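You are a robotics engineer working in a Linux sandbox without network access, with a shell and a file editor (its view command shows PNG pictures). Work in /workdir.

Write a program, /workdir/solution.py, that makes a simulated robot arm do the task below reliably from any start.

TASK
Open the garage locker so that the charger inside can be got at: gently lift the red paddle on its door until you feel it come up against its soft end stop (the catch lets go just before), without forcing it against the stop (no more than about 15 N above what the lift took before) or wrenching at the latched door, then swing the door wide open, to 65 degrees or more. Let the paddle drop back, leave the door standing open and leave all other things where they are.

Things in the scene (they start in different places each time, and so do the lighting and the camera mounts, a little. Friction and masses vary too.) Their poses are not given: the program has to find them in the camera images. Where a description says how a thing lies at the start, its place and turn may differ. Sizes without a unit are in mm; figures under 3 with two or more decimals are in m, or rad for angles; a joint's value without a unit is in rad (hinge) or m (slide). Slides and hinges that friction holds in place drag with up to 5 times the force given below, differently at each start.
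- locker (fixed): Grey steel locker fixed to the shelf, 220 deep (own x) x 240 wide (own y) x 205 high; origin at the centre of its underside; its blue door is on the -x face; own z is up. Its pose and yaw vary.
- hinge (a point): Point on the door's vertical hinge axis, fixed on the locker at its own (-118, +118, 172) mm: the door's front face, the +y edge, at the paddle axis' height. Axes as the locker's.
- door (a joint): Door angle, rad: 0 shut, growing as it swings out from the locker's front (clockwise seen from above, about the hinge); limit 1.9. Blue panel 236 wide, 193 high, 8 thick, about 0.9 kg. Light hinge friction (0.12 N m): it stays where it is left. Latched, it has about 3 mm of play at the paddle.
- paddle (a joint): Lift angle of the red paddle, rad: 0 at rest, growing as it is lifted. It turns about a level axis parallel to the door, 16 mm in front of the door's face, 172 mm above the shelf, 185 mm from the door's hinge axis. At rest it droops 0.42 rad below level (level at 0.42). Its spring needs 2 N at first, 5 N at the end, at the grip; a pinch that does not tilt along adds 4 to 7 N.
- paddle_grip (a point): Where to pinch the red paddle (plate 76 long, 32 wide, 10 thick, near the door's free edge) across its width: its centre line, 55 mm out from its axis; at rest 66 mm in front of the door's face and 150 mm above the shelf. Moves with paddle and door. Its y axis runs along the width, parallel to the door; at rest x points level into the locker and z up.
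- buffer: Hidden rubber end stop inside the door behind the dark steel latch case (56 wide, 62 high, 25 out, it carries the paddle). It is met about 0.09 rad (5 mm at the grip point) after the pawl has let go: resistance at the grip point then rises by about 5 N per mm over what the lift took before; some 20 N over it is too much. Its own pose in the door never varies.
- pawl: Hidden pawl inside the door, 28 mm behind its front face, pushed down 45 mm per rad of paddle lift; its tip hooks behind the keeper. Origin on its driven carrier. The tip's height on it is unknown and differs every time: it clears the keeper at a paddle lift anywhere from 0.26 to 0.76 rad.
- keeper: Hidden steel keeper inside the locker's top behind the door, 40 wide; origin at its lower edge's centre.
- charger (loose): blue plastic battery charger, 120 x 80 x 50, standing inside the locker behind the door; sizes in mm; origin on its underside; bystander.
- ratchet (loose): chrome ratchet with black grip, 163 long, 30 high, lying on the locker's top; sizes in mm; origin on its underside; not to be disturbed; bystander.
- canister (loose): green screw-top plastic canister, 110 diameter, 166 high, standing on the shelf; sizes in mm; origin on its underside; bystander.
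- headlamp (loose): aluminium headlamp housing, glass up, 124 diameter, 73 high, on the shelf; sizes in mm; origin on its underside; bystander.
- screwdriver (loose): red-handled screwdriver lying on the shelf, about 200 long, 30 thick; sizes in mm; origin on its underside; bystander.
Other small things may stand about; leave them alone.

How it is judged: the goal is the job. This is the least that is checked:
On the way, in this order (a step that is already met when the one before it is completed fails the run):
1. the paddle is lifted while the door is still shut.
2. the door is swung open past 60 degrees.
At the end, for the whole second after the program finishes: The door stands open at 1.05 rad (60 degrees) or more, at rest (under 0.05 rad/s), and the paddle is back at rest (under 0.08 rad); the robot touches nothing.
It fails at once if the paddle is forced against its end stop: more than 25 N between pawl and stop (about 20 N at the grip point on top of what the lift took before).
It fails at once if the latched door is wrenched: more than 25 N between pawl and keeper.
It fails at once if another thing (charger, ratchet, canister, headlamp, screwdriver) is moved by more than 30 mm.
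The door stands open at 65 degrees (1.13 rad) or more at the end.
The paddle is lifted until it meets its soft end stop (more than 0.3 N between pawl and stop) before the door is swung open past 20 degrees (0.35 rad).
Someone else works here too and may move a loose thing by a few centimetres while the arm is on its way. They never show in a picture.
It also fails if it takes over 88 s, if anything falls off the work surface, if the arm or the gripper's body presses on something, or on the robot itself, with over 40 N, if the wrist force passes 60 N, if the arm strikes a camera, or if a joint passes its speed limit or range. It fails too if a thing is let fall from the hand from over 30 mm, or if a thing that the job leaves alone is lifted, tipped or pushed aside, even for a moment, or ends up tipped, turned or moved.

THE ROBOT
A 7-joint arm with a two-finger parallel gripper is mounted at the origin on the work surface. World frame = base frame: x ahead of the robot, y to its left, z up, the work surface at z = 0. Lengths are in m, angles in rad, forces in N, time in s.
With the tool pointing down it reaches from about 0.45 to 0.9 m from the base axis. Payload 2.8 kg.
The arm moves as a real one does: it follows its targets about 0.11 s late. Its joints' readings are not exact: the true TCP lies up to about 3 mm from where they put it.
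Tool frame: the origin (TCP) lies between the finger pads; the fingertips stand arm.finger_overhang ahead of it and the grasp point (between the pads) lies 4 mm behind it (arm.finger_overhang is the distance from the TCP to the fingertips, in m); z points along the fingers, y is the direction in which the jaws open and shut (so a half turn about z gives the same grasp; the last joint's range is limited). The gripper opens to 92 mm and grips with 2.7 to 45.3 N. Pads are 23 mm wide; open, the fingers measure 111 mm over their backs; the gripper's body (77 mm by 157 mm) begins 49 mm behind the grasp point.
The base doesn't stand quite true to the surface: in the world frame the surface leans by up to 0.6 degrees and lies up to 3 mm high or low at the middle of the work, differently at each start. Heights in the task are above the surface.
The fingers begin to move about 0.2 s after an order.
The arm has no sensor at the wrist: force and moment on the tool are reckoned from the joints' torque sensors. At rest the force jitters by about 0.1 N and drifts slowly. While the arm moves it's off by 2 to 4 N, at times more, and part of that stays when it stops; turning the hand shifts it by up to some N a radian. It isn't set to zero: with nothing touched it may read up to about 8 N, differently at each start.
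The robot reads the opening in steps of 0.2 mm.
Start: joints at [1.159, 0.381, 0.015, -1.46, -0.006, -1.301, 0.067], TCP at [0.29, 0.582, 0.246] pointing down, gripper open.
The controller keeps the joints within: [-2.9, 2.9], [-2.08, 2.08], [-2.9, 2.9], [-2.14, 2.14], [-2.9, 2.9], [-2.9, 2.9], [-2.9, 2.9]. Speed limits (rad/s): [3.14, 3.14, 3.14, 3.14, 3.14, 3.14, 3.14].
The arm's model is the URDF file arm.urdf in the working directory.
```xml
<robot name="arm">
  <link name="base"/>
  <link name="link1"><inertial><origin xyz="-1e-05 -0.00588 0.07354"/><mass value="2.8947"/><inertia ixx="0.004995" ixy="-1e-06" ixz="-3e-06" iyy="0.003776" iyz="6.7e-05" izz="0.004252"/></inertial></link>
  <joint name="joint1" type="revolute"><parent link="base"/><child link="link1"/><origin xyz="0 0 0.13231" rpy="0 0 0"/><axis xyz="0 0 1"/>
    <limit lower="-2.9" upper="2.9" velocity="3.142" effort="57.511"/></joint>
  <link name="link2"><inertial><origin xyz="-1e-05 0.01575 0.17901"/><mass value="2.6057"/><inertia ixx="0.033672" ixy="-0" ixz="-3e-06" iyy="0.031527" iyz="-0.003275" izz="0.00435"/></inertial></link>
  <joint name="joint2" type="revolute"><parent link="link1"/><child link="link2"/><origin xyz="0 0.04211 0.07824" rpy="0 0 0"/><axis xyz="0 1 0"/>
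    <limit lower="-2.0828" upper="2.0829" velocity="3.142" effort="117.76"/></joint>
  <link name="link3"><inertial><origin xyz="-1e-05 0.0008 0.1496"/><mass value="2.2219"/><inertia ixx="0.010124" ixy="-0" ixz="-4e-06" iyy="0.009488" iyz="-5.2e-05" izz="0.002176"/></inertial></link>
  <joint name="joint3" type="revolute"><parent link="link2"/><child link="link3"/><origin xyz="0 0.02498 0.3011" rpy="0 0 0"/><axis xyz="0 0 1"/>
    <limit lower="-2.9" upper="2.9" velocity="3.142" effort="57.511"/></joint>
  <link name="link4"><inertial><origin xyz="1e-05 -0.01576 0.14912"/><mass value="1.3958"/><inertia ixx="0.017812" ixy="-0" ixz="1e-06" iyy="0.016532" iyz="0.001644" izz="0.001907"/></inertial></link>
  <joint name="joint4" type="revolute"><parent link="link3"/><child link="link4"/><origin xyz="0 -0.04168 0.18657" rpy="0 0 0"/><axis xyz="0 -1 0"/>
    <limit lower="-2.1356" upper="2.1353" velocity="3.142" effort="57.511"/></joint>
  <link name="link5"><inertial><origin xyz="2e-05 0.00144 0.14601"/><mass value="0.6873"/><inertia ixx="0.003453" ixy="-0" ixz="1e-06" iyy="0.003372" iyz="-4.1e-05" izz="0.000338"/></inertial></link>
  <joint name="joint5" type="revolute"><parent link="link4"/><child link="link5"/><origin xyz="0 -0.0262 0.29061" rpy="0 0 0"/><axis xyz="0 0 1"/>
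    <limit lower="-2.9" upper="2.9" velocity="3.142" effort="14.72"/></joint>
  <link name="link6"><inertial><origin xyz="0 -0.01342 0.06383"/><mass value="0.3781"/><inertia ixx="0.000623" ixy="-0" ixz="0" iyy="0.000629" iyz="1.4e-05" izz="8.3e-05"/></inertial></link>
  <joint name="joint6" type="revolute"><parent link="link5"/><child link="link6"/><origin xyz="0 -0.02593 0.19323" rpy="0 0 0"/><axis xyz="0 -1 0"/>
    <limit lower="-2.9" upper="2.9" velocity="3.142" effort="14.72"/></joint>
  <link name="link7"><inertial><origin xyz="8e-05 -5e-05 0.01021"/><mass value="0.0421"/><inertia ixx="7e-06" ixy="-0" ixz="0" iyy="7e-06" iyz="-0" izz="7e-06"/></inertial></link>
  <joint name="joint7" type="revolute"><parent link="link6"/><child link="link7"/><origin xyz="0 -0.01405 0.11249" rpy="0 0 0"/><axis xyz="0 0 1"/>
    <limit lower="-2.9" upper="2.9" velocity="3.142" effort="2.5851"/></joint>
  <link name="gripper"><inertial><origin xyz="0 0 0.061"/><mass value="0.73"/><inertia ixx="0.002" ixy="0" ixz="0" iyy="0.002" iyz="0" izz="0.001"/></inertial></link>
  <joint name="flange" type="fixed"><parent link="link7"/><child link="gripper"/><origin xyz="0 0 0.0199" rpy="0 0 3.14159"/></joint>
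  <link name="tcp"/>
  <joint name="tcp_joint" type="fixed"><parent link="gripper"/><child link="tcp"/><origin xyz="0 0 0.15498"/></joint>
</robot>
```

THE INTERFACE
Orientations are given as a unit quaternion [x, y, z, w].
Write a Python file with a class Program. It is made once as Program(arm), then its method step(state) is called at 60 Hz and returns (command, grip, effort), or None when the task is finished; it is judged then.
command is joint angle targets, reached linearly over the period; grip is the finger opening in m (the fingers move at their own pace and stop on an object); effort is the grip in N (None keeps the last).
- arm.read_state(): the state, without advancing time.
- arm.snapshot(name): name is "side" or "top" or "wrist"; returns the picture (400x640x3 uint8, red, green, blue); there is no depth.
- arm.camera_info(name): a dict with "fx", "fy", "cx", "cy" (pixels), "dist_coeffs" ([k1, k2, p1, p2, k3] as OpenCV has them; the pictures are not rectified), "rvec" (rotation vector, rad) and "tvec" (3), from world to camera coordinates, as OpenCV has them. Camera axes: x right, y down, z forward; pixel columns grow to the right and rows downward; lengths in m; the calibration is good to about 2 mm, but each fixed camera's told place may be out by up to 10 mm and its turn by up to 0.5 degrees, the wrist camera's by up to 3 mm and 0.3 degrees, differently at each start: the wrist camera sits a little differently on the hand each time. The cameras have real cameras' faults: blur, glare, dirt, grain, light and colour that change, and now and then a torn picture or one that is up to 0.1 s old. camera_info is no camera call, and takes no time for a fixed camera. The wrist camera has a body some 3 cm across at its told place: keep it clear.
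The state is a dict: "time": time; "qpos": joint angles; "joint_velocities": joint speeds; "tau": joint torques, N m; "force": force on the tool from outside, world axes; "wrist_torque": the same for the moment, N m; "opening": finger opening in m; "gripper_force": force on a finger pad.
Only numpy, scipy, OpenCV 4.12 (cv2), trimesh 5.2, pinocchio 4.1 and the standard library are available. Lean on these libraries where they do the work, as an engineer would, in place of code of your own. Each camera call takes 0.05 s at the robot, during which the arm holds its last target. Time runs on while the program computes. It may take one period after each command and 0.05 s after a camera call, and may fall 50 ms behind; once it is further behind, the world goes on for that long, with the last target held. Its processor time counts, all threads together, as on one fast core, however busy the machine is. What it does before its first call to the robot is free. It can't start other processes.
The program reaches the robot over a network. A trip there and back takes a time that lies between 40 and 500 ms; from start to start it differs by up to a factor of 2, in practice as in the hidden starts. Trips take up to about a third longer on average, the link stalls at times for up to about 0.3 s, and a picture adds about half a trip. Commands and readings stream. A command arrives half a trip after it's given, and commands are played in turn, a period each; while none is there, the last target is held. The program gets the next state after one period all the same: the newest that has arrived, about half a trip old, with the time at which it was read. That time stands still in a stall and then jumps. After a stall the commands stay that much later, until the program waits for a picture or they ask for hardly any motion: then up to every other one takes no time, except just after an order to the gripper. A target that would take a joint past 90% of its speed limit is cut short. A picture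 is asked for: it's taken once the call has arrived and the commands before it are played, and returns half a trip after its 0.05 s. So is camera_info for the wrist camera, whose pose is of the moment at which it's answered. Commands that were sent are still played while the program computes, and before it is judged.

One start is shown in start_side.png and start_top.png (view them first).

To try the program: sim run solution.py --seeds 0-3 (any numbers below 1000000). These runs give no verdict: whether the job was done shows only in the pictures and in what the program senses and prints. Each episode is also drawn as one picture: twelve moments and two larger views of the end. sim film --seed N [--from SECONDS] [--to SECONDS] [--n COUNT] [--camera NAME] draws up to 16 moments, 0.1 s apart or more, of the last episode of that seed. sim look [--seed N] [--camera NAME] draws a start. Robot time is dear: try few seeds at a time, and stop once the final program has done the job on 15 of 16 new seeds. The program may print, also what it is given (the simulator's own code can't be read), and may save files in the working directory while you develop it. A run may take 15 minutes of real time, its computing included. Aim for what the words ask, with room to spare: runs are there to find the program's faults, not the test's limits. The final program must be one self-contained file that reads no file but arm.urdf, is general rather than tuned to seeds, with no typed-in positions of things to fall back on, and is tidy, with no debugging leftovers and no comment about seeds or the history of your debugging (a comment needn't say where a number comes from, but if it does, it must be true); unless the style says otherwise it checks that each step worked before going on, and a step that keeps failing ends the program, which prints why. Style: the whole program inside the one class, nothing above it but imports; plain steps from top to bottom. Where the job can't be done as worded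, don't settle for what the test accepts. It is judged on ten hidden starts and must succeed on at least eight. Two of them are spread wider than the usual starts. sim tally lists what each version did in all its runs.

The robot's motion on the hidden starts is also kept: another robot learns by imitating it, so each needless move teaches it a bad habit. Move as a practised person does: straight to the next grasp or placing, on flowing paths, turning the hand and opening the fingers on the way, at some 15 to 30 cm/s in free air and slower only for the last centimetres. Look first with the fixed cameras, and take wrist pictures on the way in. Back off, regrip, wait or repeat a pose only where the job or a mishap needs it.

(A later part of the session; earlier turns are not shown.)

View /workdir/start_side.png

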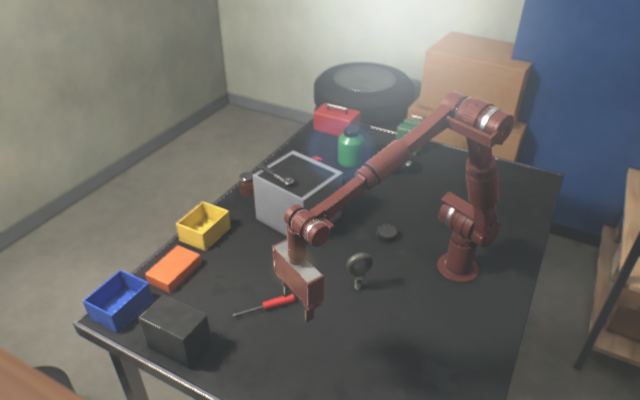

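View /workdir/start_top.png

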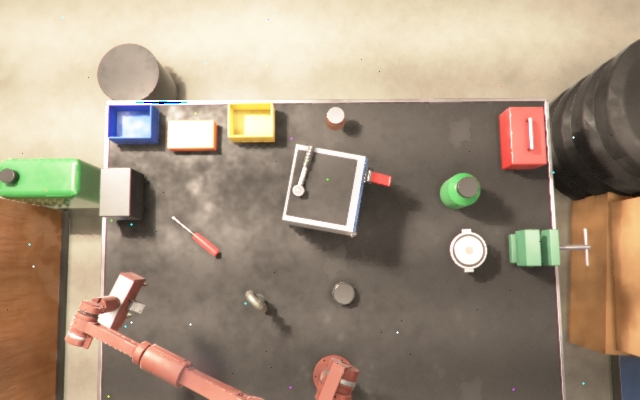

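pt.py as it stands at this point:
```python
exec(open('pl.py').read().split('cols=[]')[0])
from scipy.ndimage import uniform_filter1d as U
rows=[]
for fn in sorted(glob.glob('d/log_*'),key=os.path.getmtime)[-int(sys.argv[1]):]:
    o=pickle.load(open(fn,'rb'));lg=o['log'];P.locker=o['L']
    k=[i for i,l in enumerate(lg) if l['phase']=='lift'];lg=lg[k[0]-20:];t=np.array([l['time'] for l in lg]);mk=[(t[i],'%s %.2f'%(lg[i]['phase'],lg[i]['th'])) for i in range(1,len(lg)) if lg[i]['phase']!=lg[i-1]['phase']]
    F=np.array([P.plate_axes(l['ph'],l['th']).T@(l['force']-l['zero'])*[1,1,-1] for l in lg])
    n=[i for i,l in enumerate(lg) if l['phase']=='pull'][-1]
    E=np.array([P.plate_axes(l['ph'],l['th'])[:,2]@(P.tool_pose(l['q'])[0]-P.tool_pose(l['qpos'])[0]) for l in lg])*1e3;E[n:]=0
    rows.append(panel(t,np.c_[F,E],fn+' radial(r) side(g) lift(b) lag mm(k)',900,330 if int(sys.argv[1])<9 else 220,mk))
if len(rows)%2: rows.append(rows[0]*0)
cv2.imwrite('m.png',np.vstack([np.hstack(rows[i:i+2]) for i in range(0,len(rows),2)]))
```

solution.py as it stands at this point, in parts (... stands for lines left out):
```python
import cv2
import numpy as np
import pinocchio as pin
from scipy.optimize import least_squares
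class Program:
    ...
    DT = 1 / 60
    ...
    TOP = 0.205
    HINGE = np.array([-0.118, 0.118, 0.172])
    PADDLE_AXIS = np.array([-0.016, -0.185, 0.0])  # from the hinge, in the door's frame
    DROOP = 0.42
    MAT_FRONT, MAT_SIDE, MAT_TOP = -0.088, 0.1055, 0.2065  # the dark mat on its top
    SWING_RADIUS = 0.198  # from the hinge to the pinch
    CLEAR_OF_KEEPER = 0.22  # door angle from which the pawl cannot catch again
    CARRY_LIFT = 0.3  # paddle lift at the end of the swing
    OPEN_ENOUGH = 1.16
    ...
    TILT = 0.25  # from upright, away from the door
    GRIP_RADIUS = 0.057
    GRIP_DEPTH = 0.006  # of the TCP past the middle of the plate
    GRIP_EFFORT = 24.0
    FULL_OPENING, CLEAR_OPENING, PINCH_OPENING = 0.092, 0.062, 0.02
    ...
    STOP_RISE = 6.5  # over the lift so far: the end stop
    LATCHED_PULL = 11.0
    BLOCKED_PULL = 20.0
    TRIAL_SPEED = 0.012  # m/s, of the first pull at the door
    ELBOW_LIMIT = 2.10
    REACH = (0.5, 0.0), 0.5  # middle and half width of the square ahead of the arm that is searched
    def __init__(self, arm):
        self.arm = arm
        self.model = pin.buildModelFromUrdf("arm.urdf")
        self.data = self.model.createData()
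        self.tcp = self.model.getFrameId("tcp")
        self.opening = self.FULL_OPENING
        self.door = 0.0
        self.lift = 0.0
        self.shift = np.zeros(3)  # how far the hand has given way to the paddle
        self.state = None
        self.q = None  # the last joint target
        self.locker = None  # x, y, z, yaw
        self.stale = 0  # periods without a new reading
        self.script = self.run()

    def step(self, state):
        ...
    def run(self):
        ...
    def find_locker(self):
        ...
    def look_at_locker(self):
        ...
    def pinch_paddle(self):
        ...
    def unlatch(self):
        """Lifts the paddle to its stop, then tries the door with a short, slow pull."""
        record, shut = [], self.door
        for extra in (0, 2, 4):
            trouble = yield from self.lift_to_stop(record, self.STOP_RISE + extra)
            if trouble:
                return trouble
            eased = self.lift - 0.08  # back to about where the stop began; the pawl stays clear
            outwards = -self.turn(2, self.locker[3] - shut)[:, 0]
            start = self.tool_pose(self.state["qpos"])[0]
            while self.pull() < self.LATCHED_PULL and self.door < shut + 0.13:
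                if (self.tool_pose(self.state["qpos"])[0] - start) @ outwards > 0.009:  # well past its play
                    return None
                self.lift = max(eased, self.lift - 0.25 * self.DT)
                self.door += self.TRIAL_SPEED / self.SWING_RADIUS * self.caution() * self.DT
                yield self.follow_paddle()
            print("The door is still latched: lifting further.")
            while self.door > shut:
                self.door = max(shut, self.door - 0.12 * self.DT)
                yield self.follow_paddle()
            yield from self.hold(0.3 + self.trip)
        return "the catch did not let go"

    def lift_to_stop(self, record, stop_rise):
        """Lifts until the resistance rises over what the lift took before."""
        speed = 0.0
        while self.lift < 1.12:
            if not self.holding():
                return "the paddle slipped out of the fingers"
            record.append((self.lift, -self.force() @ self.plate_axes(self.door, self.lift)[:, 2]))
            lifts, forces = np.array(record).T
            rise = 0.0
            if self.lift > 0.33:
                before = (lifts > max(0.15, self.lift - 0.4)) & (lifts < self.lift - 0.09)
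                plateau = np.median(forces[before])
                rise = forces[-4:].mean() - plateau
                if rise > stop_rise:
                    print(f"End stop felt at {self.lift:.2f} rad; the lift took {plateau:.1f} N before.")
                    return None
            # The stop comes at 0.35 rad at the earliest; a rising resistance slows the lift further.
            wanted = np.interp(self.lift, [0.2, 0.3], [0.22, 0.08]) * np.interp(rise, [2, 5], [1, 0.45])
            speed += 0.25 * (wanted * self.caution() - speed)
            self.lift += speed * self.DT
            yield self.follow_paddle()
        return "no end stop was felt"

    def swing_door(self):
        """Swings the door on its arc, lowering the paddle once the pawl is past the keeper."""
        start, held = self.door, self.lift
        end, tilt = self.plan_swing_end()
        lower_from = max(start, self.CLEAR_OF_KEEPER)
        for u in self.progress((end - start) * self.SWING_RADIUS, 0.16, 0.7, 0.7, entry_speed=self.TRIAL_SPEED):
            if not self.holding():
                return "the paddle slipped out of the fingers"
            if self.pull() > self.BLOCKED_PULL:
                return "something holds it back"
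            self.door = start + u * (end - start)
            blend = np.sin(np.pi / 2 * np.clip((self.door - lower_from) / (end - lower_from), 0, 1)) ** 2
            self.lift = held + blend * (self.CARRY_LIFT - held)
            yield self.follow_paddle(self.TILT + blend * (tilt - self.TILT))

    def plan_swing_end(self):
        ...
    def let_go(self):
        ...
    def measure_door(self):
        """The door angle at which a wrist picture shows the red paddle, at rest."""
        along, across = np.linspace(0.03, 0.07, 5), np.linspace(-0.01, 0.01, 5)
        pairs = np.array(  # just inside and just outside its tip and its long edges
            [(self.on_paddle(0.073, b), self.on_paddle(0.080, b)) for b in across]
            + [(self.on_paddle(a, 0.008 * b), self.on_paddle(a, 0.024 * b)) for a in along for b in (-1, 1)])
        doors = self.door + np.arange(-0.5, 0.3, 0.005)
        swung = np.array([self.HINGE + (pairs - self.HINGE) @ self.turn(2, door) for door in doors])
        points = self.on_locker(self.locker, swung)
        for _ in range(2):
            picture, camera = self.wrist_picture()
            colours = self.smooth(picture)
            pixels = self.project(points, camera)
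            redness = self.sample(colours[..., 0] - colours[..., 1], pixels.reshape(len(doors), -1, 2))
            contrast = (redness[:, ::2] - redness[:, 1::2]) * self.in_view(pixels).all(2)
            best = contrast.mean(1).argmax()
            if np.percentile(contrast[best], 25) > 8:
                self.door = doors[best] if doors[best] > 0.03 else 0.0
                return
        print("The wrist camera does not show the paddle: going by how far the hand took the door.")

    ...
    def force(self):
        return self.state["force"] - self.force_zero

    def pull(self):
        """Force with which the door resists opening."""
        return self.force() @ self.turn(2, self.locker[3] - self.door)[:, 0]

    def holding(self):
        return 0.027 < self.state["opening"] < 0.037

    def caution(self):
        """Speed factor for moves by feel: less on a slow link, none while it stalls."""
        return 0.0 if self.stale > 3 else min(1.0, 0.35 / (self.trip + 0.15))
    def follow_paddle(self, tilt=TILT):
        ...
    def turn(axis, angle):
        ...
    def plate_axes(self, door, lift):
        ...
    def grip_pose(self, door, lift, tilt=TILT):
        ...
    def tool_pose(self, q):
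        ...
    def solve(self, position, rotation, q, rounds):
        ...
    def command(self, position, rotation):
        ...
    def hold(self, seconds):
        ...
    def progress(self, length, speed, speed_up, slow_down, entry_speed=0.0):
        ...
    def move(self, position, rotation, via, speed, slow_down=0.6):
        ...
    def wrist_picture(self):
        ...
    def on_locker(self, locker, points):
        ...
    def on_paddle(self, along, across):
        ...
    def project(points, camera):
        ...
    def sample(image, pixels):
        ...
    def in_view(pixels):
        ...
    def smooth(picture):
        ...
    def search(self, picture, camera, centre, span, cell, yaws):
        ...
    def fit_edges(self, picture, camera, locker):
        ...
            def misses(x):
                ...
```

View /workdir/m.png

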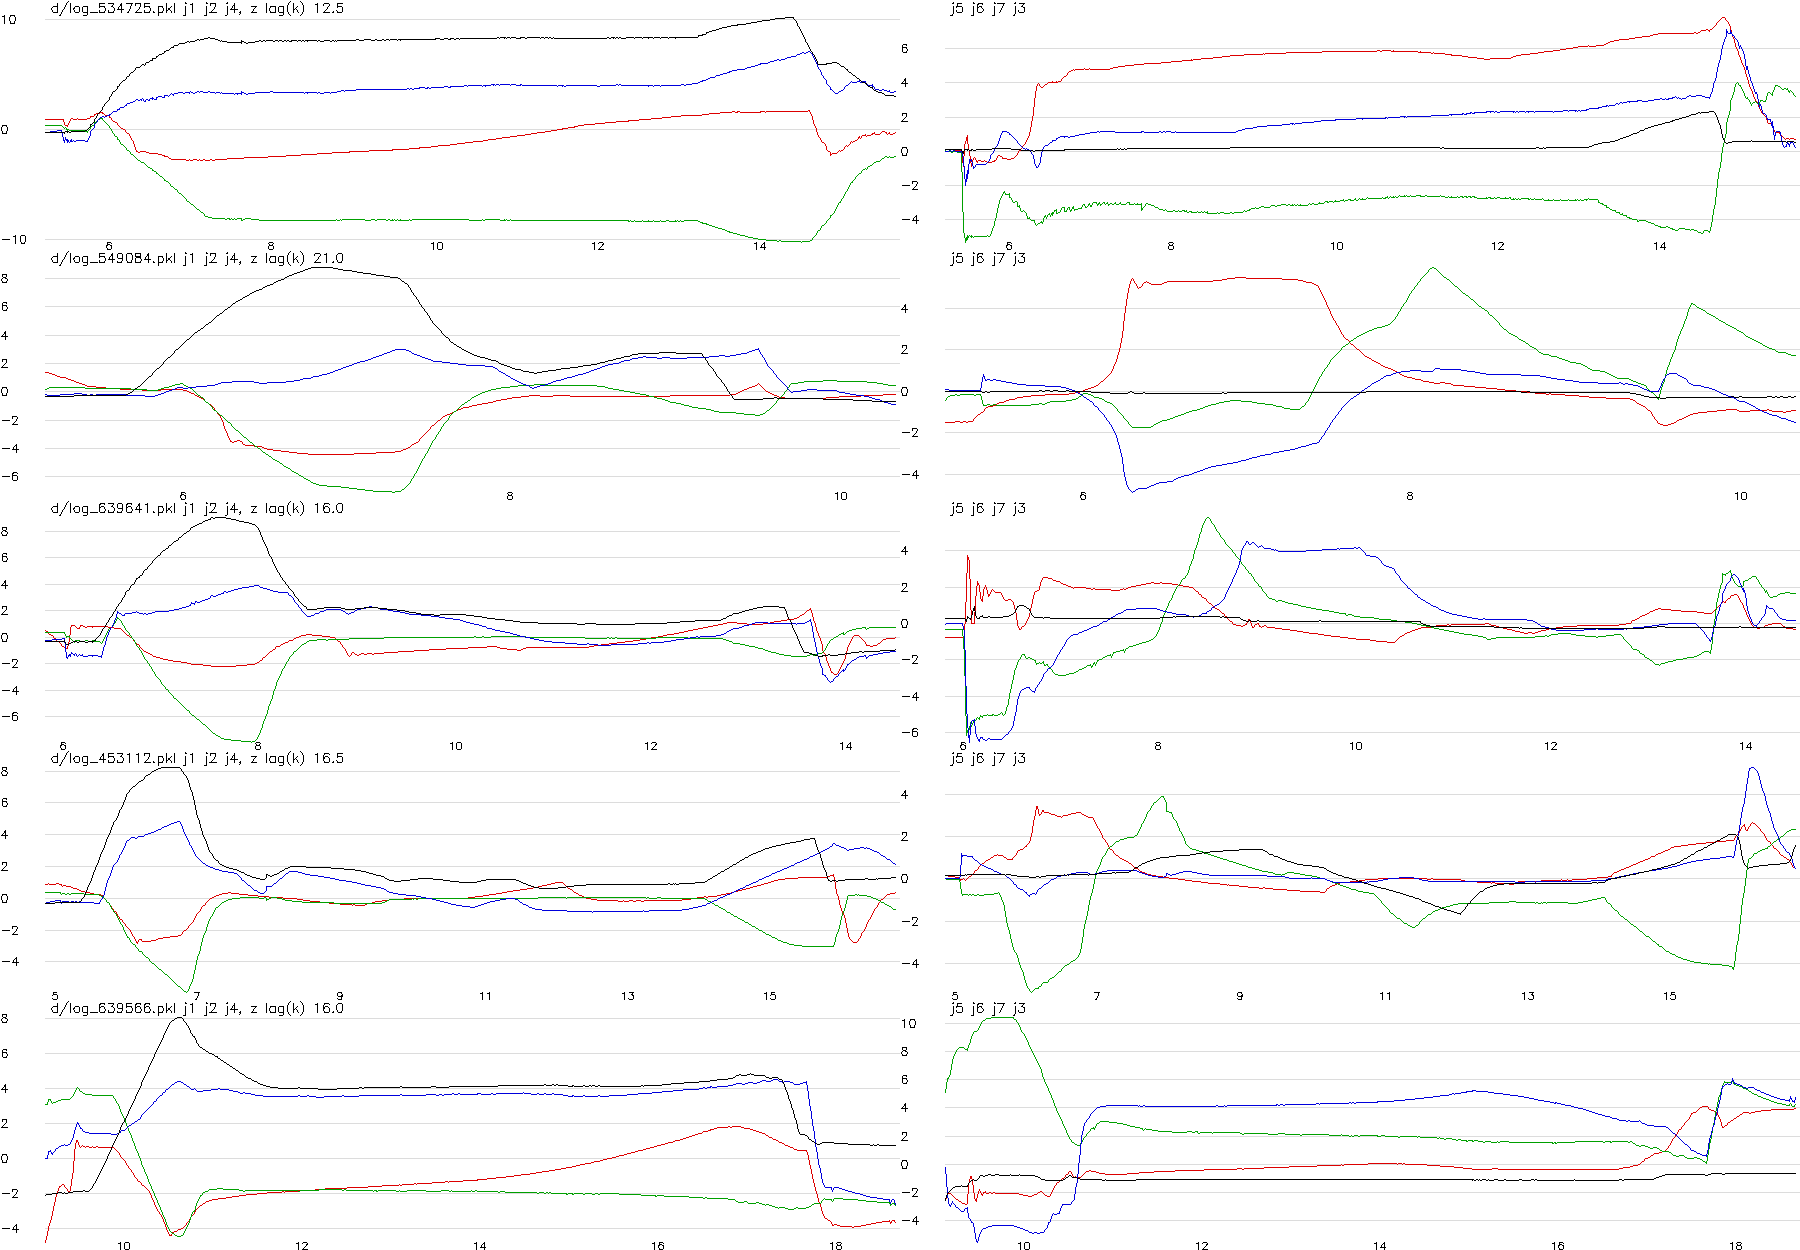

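```bash
cd /workdir; python3 - <<'E'
s=open('solution.py').read()
def rep(a,b):
    global s
    assert s.count(a)==1,a
    s=s.replace(a,b)
rep('''            eased = self.lift - 0.08  # back to about where the stop began; the pawl stays clear
''','''            # Back to about where the stop began, as measured: a lagging arm may yet catch up with its target.
            eased = self.stop_lift - 0.03
''')
rep('''                self.lift = max(eased, self.lift - 0.25 * self.DT)
''','''                eased -= self.relief()
                self.lift = max(eased, self.lift - 0.6 * self.DT) if self.lift > eased else self.lift
''')
rep("                self.lift = max(eased, self.lift - 0.6 * self.DT) if self.lift > eased else self.lift\n","                self.lift -= np.clip(self.lift - eased, 0, 0.6 * self.DT)\n")
rep("eased -= self.relief()","eased = min(eased, self.lift - self.relief())")
rep("while self.lift < 1.12:","while self.measured_lift() < 1.05 and self.lift < 1.3:")
rep("-self.force() @ self.plate_axes(self.door, self.lift)[:, 2]))","self.lift_force()))")
rep('''                plateau = np.median(forces[before])
                rise = forces[-4:].mean() - plateau
                if rise > stop_rise:
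                    print(f"End stop felt at {self.lift:.2f} rad; the lift took {plateau:.1f} N before.")
''','''                self.plateau = np.median(forces[before])
                rise = forces[-4:].mean() - self.plateau
                if rise > stop_rise:
                    self.stop_lift = self.measured_lift()
                    print(f"End stop felt at {self.stop_lift:.2f} rad; the lift took {self.plateau:.1f} N before.")
''')
rep("            self.lift = held + blend","            held -= self.relief()\n            self.lift = held + blend")
rep('''    def holding(self):''','''    def measured_lift(self):
        """The paddle's lift by the hand's measured height; under load the arm lags its target."""
        position, rotation = self.tool_pose(self.state["qpos"])
        height = (position - self.GRIP_DEPTH * rotation[:, 2] - self.shift)[2] - self.locker[2] - self.HINGE[2]
        return self.DROOP + np.arcsin(np.clip(height / self.GRIP_RADIUS, -1, 1))

    def lift_force(self):
        """Force with which the paddle resists lifting."""
        return -self.force() @ self.plate_axes(self.door, self.measured_lift())[:, 2]

    def relief(self):
        """How far to lower the paddle in this period because it still presses on its stop."""
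        pressing = self.lift_force() > self.plateau + 5 and self.measured_lift() > self.stop_lift - 0.02
        return 0.1 * self.caution() * self.DT * pressing

    def holding(self):''')
rep("        self.state = None\n","        self.stop_lift = np.inf  # the lift at which the stop was felt\n        self.plateau = 0.0  # the force that the lift took before it\n        self.state = None\n")
rep('''            colours = self.smooth(picture)
            pixels = self.project(points, camera)
            redness = self.sample(colours[..., 0] - colours[..., 1], pixels.reshape(len(doors), -1, 2))
            contrast = (redness[:, ::2] - redness[:, 1::2]) * self.in_view(pixels).all(2)
''','''            pixels = self.project(points, camera)
            red = self.sample(self.smooth(picture)[..., 0].copy(), pixels.reshape(len(doors), -1, 2))
            contrast = (red[:, ::2] - red[:, 1::2]) * self.in_view(pixels).all(2)
''')
rep("contrast[best], 25) > 8","contrast[best], 25) > 20")
open('solution.py','w').write(s)
E
python3 - <<'E'
import pickle,glob,numpy as np
from solution import Program
P=Program(None)
for fn in sorted(glob.glob('d/log_*')):
    o=pickle.load(open(fn,'rb'));P.locker=o['L'];P.door=o['log'][-2]['ph'];d=P.door;P.wrist_picture=lambda:o['pics'][-1];P.measure_door();print(fn,np.degrees([d,P.door]).round(1))
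E
cat solution.py wrap.txt > dev.py; sim run dev.py --seeds 5003,5004,5005,115 | grep -v drawn; sed -i "s/;E\[n:\]=0/;E=np.clip(E,-9,12)/" pt.py; python3 pt.py 4
```

View /workdir/m.png

```text
d/log_453112.pkl [76.2 73.3]
d/log_485135.pkl [76.2 76.2]
d/log_534725.pkl [76.2 72.8]
d/log_549084.pkl [76.2 75.9]
d/log_551392.pkl [76.2 74.5]
d/log_558682.pkl [76.2 76.8]
d/log_577621.pkl [72.2 71.6]
d/log_580954.pkl [76.2 75.9]
d/log_589273.pkl [76.2 76.2]
d/log_589624.pkl [72.2 72.2]
d/log_593245.pkl [76.2 75.1]
d/log_593256.pkl [76.2 76.2]
The wrist camera does not show the paddle: going by how far the hand took the door.
d/log_603000.pkl [76.2 76.2]
d/log_639566.pkl [76.2 73.3]
d/log_639641.pkl [76.2 74.8]
d/log_671093.pkl [76.2 74.8]
seed 5003: ran (20.87 s)
  peaks (forces smoothed over 0.04 s; joint_speed as a share of its limit): {'wrist_N': 16.12, 'joint_speed': 0.3}
  printed:
    End stop felt at 0.65 rad; the lift took 9.0 N before.
    stop at 0.84 t=14.6
    plan [1.33 0.25] =76 deg
    Done: the door stands open at 75 degrees.
    d/log_534725.pkl [0.5347, 0.162, -0.0011, 1.874] trip 0.05 pics 2 shift [ 2.9  1.3 -0. ]
seed 5004: ran (16.5 s)
  peaks (forces smoothed over 0.04 s; joint_speed as a share of its limit): {'wrist_N': 16.08, 'joint_speed': 0.29}
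  printed:
    End stop felt at 0.45 rad; the lift took 7.8 N before.
    stop at 0.49 t=10.1
    plan [1.33 0.25] =76 deg
    Done: the door stands open at 76 degrees.
    d/log_589273.pkl [0.5893, 0.1722, -0.0009, 1.9332] trip 0.075 pics 2 shift [-3.5  0.2 -0. ]
seed 5005: ran (22.12 s)
  peaks (forces smoothed over 0.04 s; joint_speed as a share of its limit): {'wrist_N': 16.97, 'joint_speed': 0.26}
  printed:
    End stop felt at 0.85 rad; the lift took 7.4 N before.
    stop at 0.89 t=15.4
    plan [1.33 0.25] =76 deg
    Done: the door stands open at 74 degrees.
    d/log_602999.pkl [0.603, 0.1513, 0.0015, 1.6646] trip 0.083 pics 2 shift [-1.   0.2 -0. ]
seed 115: ran (15.64 s)
  peaks (forces smoothed over 0.04 s; joint_speed as a share of its limit): {'wrist_N': 16.66, 'joint_speed': 0.27}
  printed:
    End stop felt at 0.39 rad; the lift took 6.8 N before.
    stop at 0.44 t=9.2
    plan [1.33 0.1 ] =76 deg
    Done: the door stands open at 76 degrees.
    d/log_548790.pkl [0.5488, 0.2058, -0.003, 1.6613] trip 0.058 pics 2 shift [-1.   0.2 -0. ]
4 run
```

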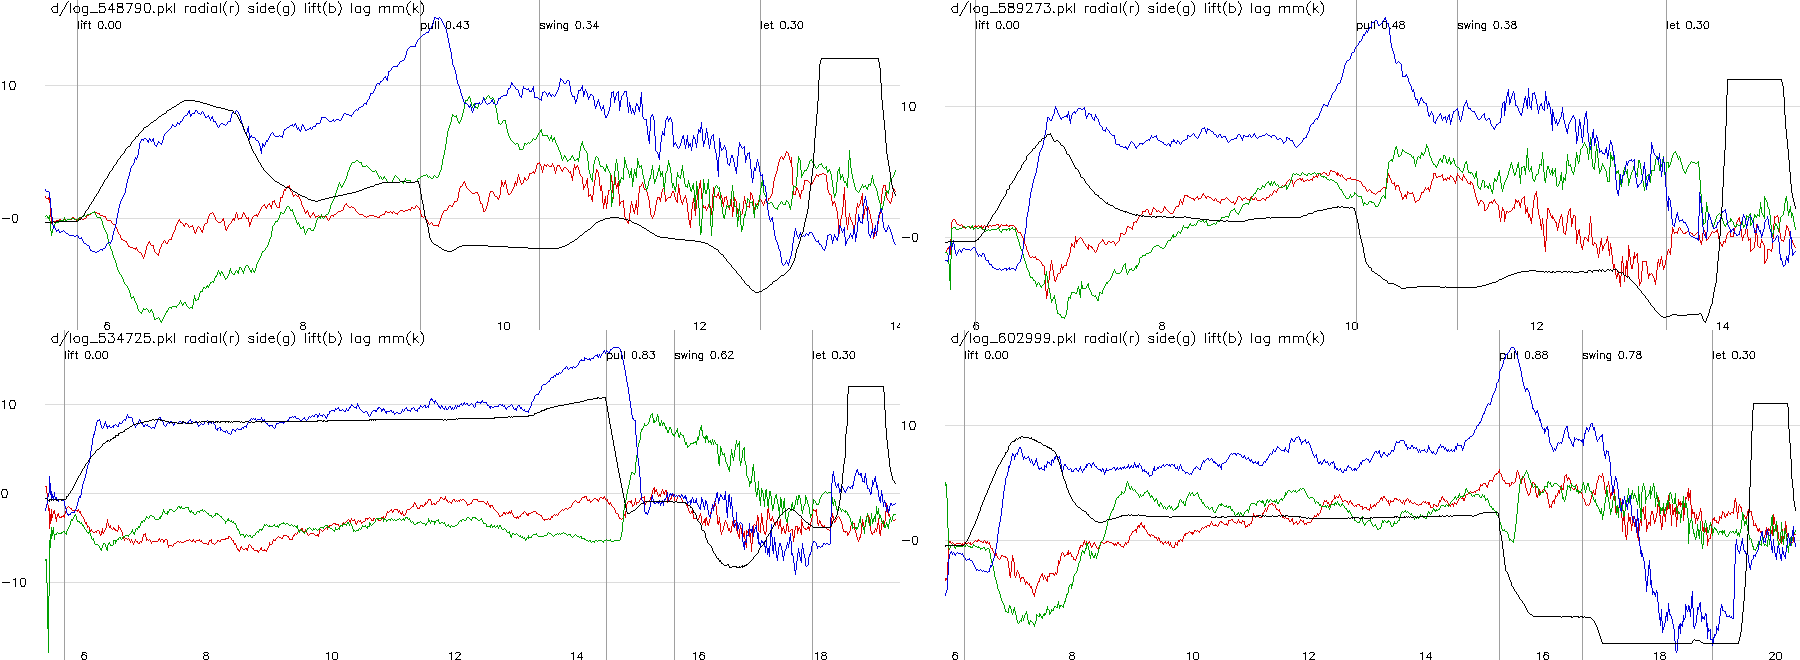

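```bash
cd /workdir; python3 - <<'E'
s=open('solution.py').read()
a="                eased = min(eased, self.lift - self.relief())\n"
assert a in s
s=s.replace(a,"                if self.door > shut + 0.025:  # by now the easing shows in the readings\n                    eased -= self.relief()\n")
open('solution.py','w').write(s)
E
sim run solution.py --seeds 6000-6007 | grep -v drawn;  sim run solution.py --seeds 6008-6015 | grep -v drawn
python3 - <<'E'
import glob,cv2,numpy as np
f=sorted(glob.glob('pics/film_*_60[01]?.png'),key=lambda s:s[-8:]);print(len(f))
im=[cv2.resize(cv2.imread(x)[675:,:],(900,338),interpolation=cv2.INTER_AREA) for x in f]
for k in (0,1): cv2.imwrite(f'e{k}.png',np.vstack([np.hstack(im[8*k+i:8*k+i+2]) for i in range(0,8,2)]))
E
```

View /workdir/e0.png

View /workdir/e1.png

```text
seed 6000: ran (17.66 s)
  peaks (forces smoothed over 0.04 s; joint_speed as a share of its limit): {'wrist_N': 16.84, 'joint_speed': 0.36}
  printed:
    End stop felt at 0.60 rad; the lift took 7.0 N before.
    Done: the door stands open at 75 degrees.
seed 6001: ran (21.81 s)
  peaks (forces smoothed over 0.04 s; joint_speed as a share of its limit): {'wrist_N': 15.64, 'joint_speed': 0.37}
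  printed:
    End stop felt at 0.80 rad; the lift took 9.6 N before.
    Done: the door stands open at 72 degrees.
seed 6002: ran (21.5 s, 0.05 s of it while the program computed)
  peaks (forces smoothed over 0.04 s; joint_speed as a share of its limit): {'wrist_N': 15.92, 'joint_speed': 0.27}
  printed:
    End stop felt at 0.84 rad; the lift took 10.7 N before.
    Done: the door stands open at 73 degrees.
seed 6003: ran (22.62 s, 0.05 s of it while the program computed)
  peaks (forces smoothed over 0.04 s; joint_speed as a share of its limit): {'wrist_N': 19.53, 'joint_speed': 0.31}
  printed:
    End stop felt at 0.91 rad; the lift took 10.2 N before.
    Done: the door stands open at 74 degrees.
seed 6004: ran (16.72 s)
  peaks (forces smoothed over 0.04 s; joint_speed as a share of its limit): {'wrist_N': 14.05, 'joint_speed': 0.27}
  printed:
    End stop felt at 0.46 rad; the lift took 7.6 N before.
    Done: the door stands open at 75 degrees.
seed 6005: ran (22.26 s, 0.05 s of it while the program computed)
  peaks (forces smoothed over 0.04 s; joint_speed as a share of its limit): {'wrist_N': 16.14, 'joint_speed': 0.26}
  printed:
    End stop felt at 0.83 rad; the lift took 9.6 N before.
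    Done: the door stands open at 76 degrees.
seed 6006: ran (16.19 s, 0.05 s of it while the program computed)
  peaks (forces smoothed over 0.04 s; joint_speed as a share of its limit): {'wrist_N': 14.42, 'joint_speed': 0.33}
  printed:
    End stop felt at 0.45 rad; the lift took 9.0 N before.
    Done: the door stands open at 77 degrees.
seed 6007: ran (18.23 s)
  peaks (forces smoothed over 0.04 s; joint_speed as a share of its limit): {'wrist_N': 17.81, 'joint_speed': 0.29}
  printed:
    End stop felt at 0.62 rad; the lift took 8.3 N before.
    Done: the door stands open at 75 degrees.
8 run
seed 6008: ran (19.97 s, 0.05 s of it while the program computed)
  peaks (forces smoothed over 0.04 s; joint_speed as a share of its limit): {'wrist_N': 17.23, 'joint_speed': 0.26}
  printed:
    End stop felt at 0.67 rad; the lift took 6.7 N before.
    Done: the door stands open at 75 degrees.
seed 6009: ran (21.52 s, 0.05 s of it while the program computed)
  peaks (forces smoothed over 0.04 s; joint_speed as a share of its limit): {'wrist_N': 16.01, 'joint_speed': 0.32}
  printed:
    End stop felt at 0.84 rad; the lift took 8.7 N before.
    Done: the door stands open at 72 degrees.
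seed 6010: ran (17.93 s, 0.06 s of it while the program computed)
  peaks (forces smoothed over 0.04 s; joint_speed as a share of its limit): {'wrist_N': 16.02, 'joint_speed': 0.29}
  printed:
    End stop felt at 0.58 rad; the lift took 9.2 N before.
    Done: the door stands open at 76 degrees.
seed 6011: ran (19.07 s, 0.05 s of it while the program computed)
  peaks (forces smoothed over 0.04 s; joint_speed as a share of its limit): {'wrist_N': 17.58, 'joint_speed': 0.32}
  printed:
    End stop felt at 0.67 rad; the lift took 5.8 N before.
    Done: the door stands open at 76 degrees.
seed 6012: ran (18.58 s)
  peaks (forces smoothed over 0.04 s; joint_speed as a share of its limit): {'wrist_N': 15.47, 'joint_speed': 0.31}
  printed:
    End stop felt at 0.62 rad; the lift took 7.2 N before.
    Done: the door stands open at 75 degrees.
seed 6013: ran (16.06 s)
  peaks (forces smoothed over 0.04 s; joint_speed as a share of its limit): {'wrist_N': 15.27, 'joint_speed': 0.3}
  printed:
    End stop felt at 0.41 rad; the lift took 7.7 N before.
    Done: the door stands open at 76 degrees.
seed 6014: ran (20.97 s, 0.05 s of it while the program computed)
  peaks (forces smoothed over 0.04 s; joint_speed as a share of its limit): {'wrist_N': 15.41, 'joint_speed': 0.3}
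  printed:
    End stop felt at 0.78 rad; the lift took 8.7 N before.
    Done: the door stands open at 77 degrees.
seed 6015: ran (18.18 s)
  peaks (forces smoothed over 0.04 s; joint_speed as a share of its limit): {'wrist_N': 14.62, 'joint_speed': 0.29}
  printed:
    End stop felt at 0.62 rad; the lift took 8.8 N before.
    Done: the door stands open at 75 degrees.
8 run
16
```

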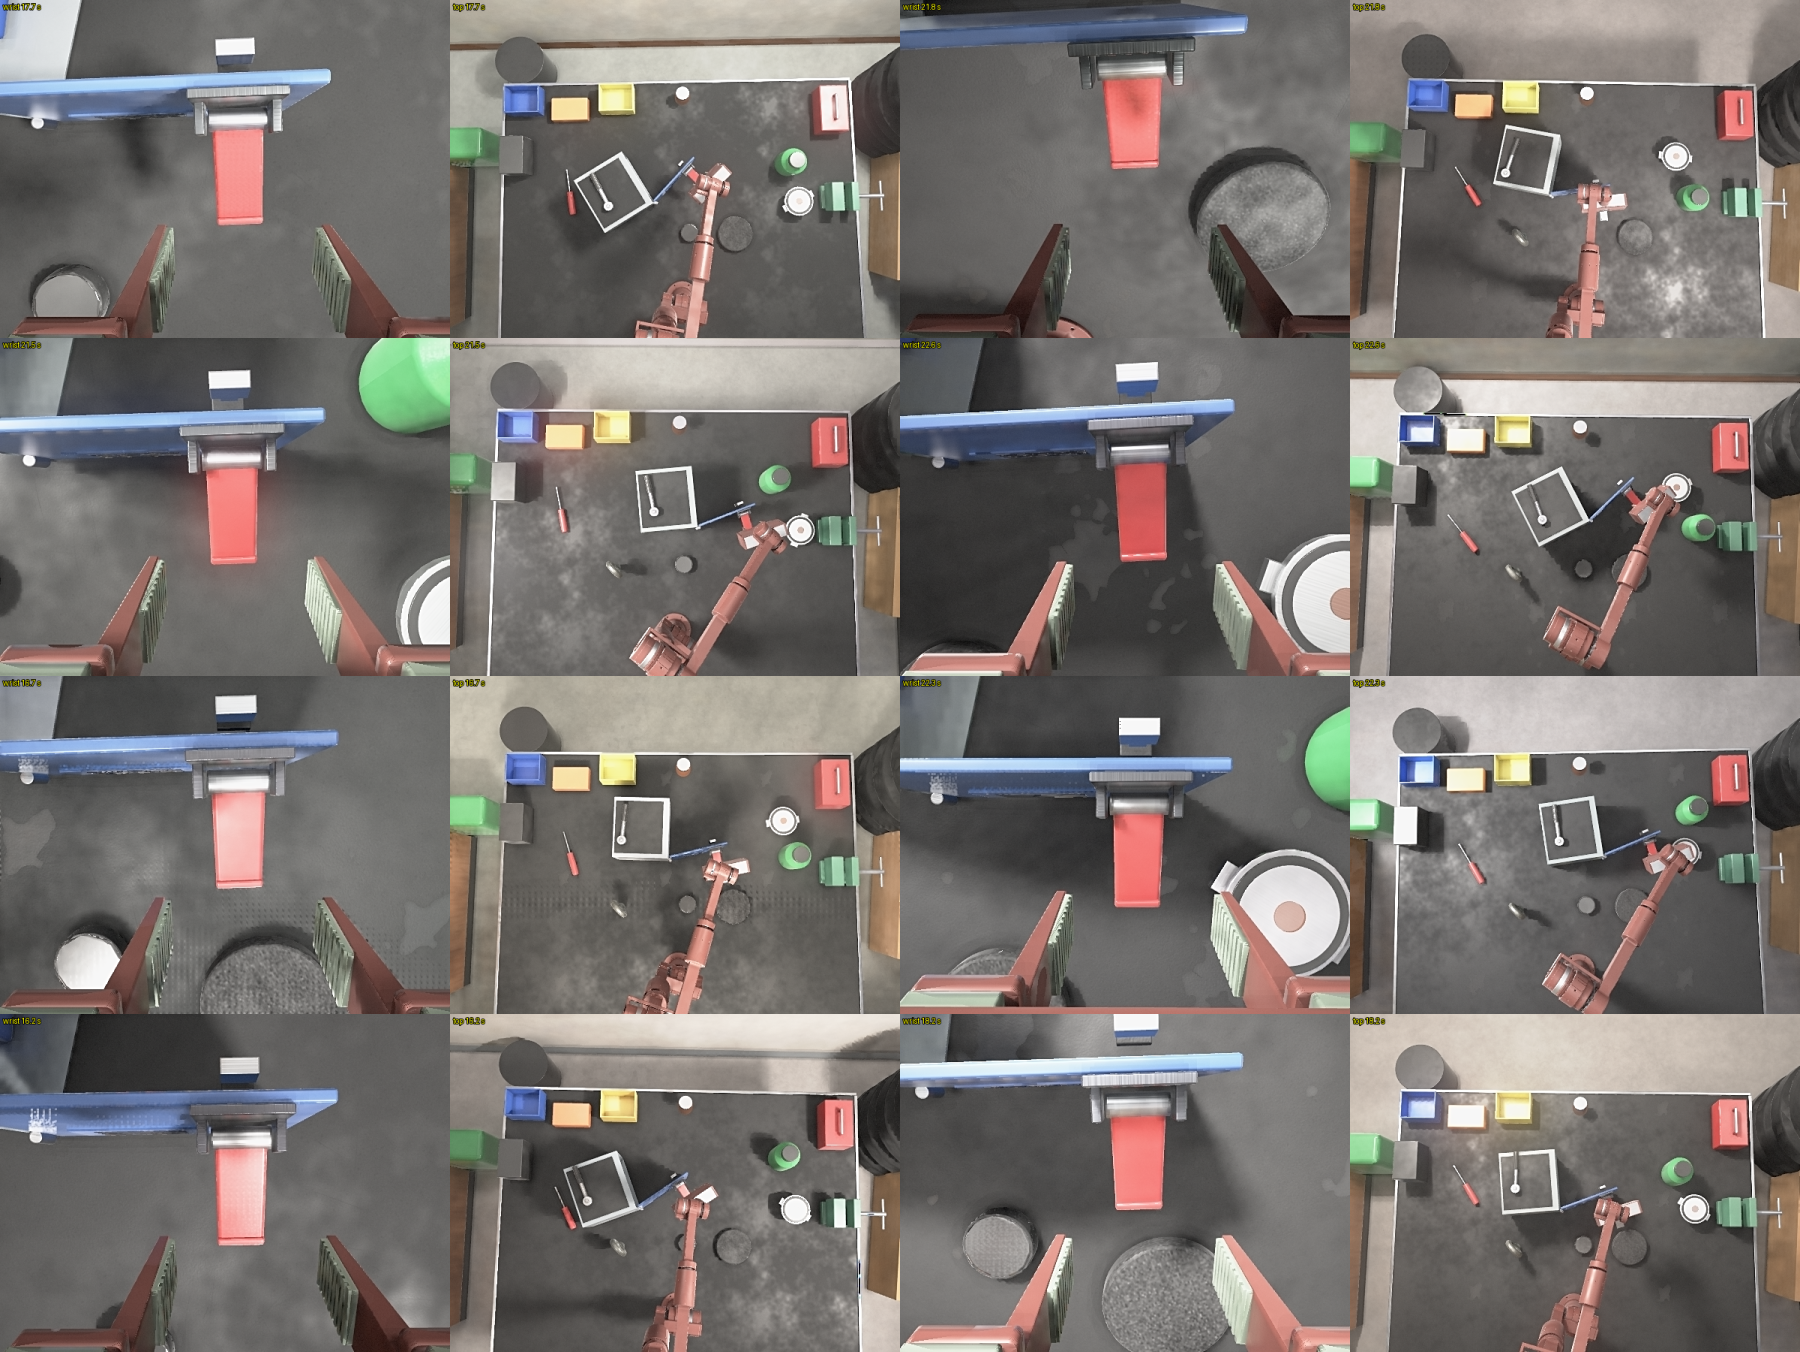

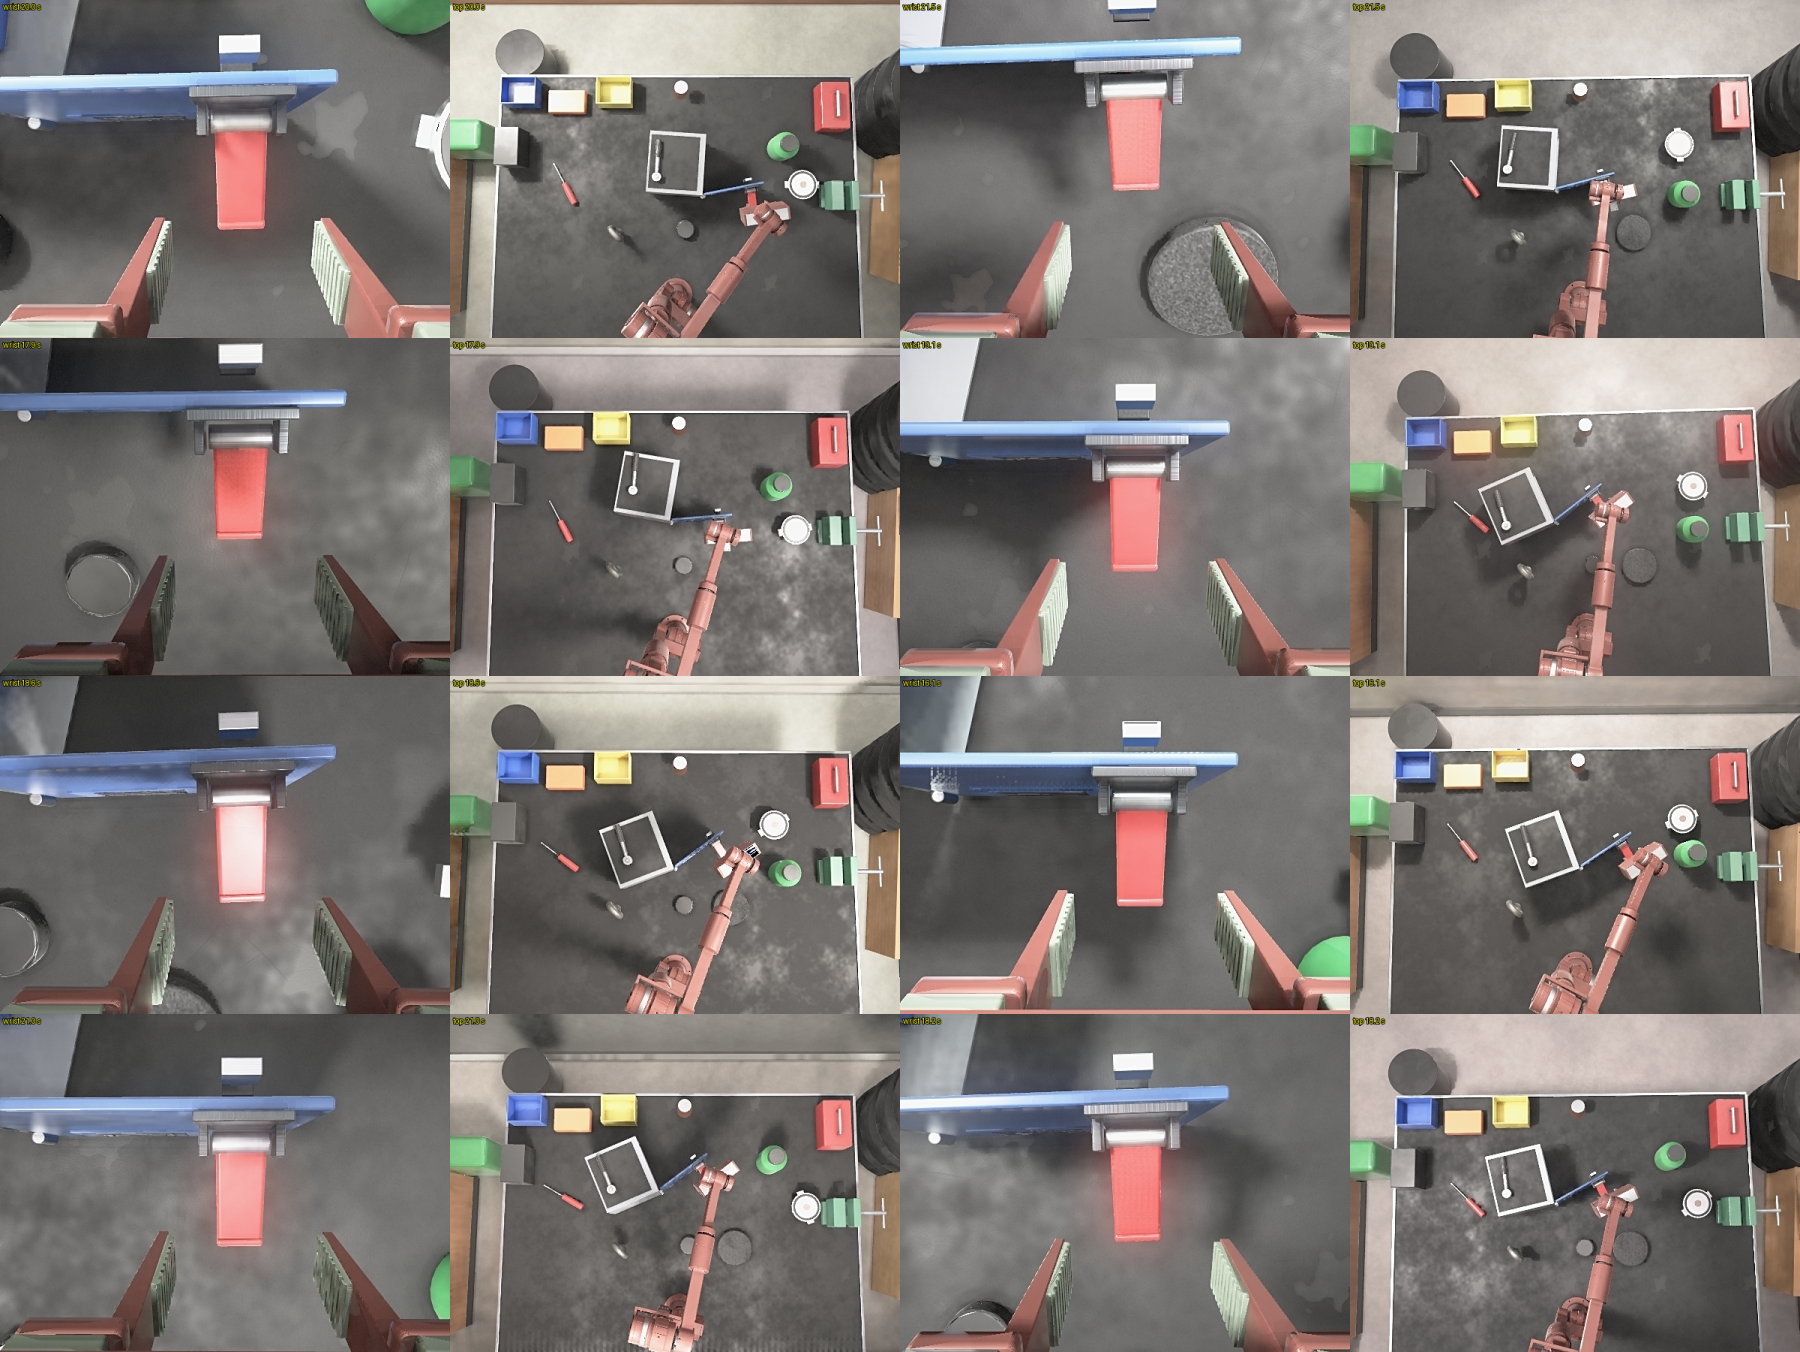

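```bash
cd /workdir; sim tally; grep -n -i -E "seed|dbg|pickle|phase|open\(" solution.py; head -8 solution.py; awk 'length>120' solution.py; wc -l solution.py
```

```text
version 1, cap.py: 2 runs, on seeds 0-1; peak wrist force 0 N, highest fall 0 mm, largest shift of a thing to be left alone 0 mm
version 2, ex.py: 4 runs, on seeds 0-3; peak wrist force 1 N, highest fall 0 mm, largest shift of a thing to be left alone 0 mm
version 3, dev.py: 2 runs, on seeds 0-1; peak wrist force 20 N, highest fall 0 mm, largest shift of a thing to be left alone 0 mm
version 4, dev.py: 3 runs, on seeds 0,5,7; peak wrist force 42 N, highest fall 0 mm, largest shift of a thing to be left alone 0 mm
version 5, dev.py: 4 runs, on seeds 0-1,5,7; peak wrist force 19 N, highest fall 0 mm, largest shift of a thing to be left alone 0 mm
version 6, dev.py: 8 runs, on seeds 10-11,115-116,122,125,132,140; peak wrist force 21 N, highest fall 0 mm, largest shift of a thing to be left alone 0 mm
version 7, dev.py: 2 runs, on seeds 10,116; peak wrist force 22 N, highest fall 0 mm, largest shift of a thing to be left alone 0 mm
version 8, solution.py: 8 runs, on seeds 5000-5007; peak wrist force 30 N, highest fall 0 mm, largest shift of a thing to be left alone 0 mm
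version 9, dev.py: 2 runs, on seeds 5003-5004; peak wrist force 30 N, highest fall 0 mm, largest shift of a thing to be left alone 0 mm
version 10, dev.py: 4 runs, on seeds 115,5003-5005; peak wrist force 17 N, highest fall 0 mm, largest shift of a thing to be left alone 0 mm
version 11, solution.py as it stands: 16 runs, on seeds 6000-6015; peak wrist force 20 N, highest fall 0 mm, largest shift of a thing to be left alone 0 mm
import cv2
import numpy as np
import pinocchio as pin
from scipy.optimize import least_squares


class Program:
    """Finds the locker, lifts its paddle to the soft stop and swings the door open."""
465 solution.py
```

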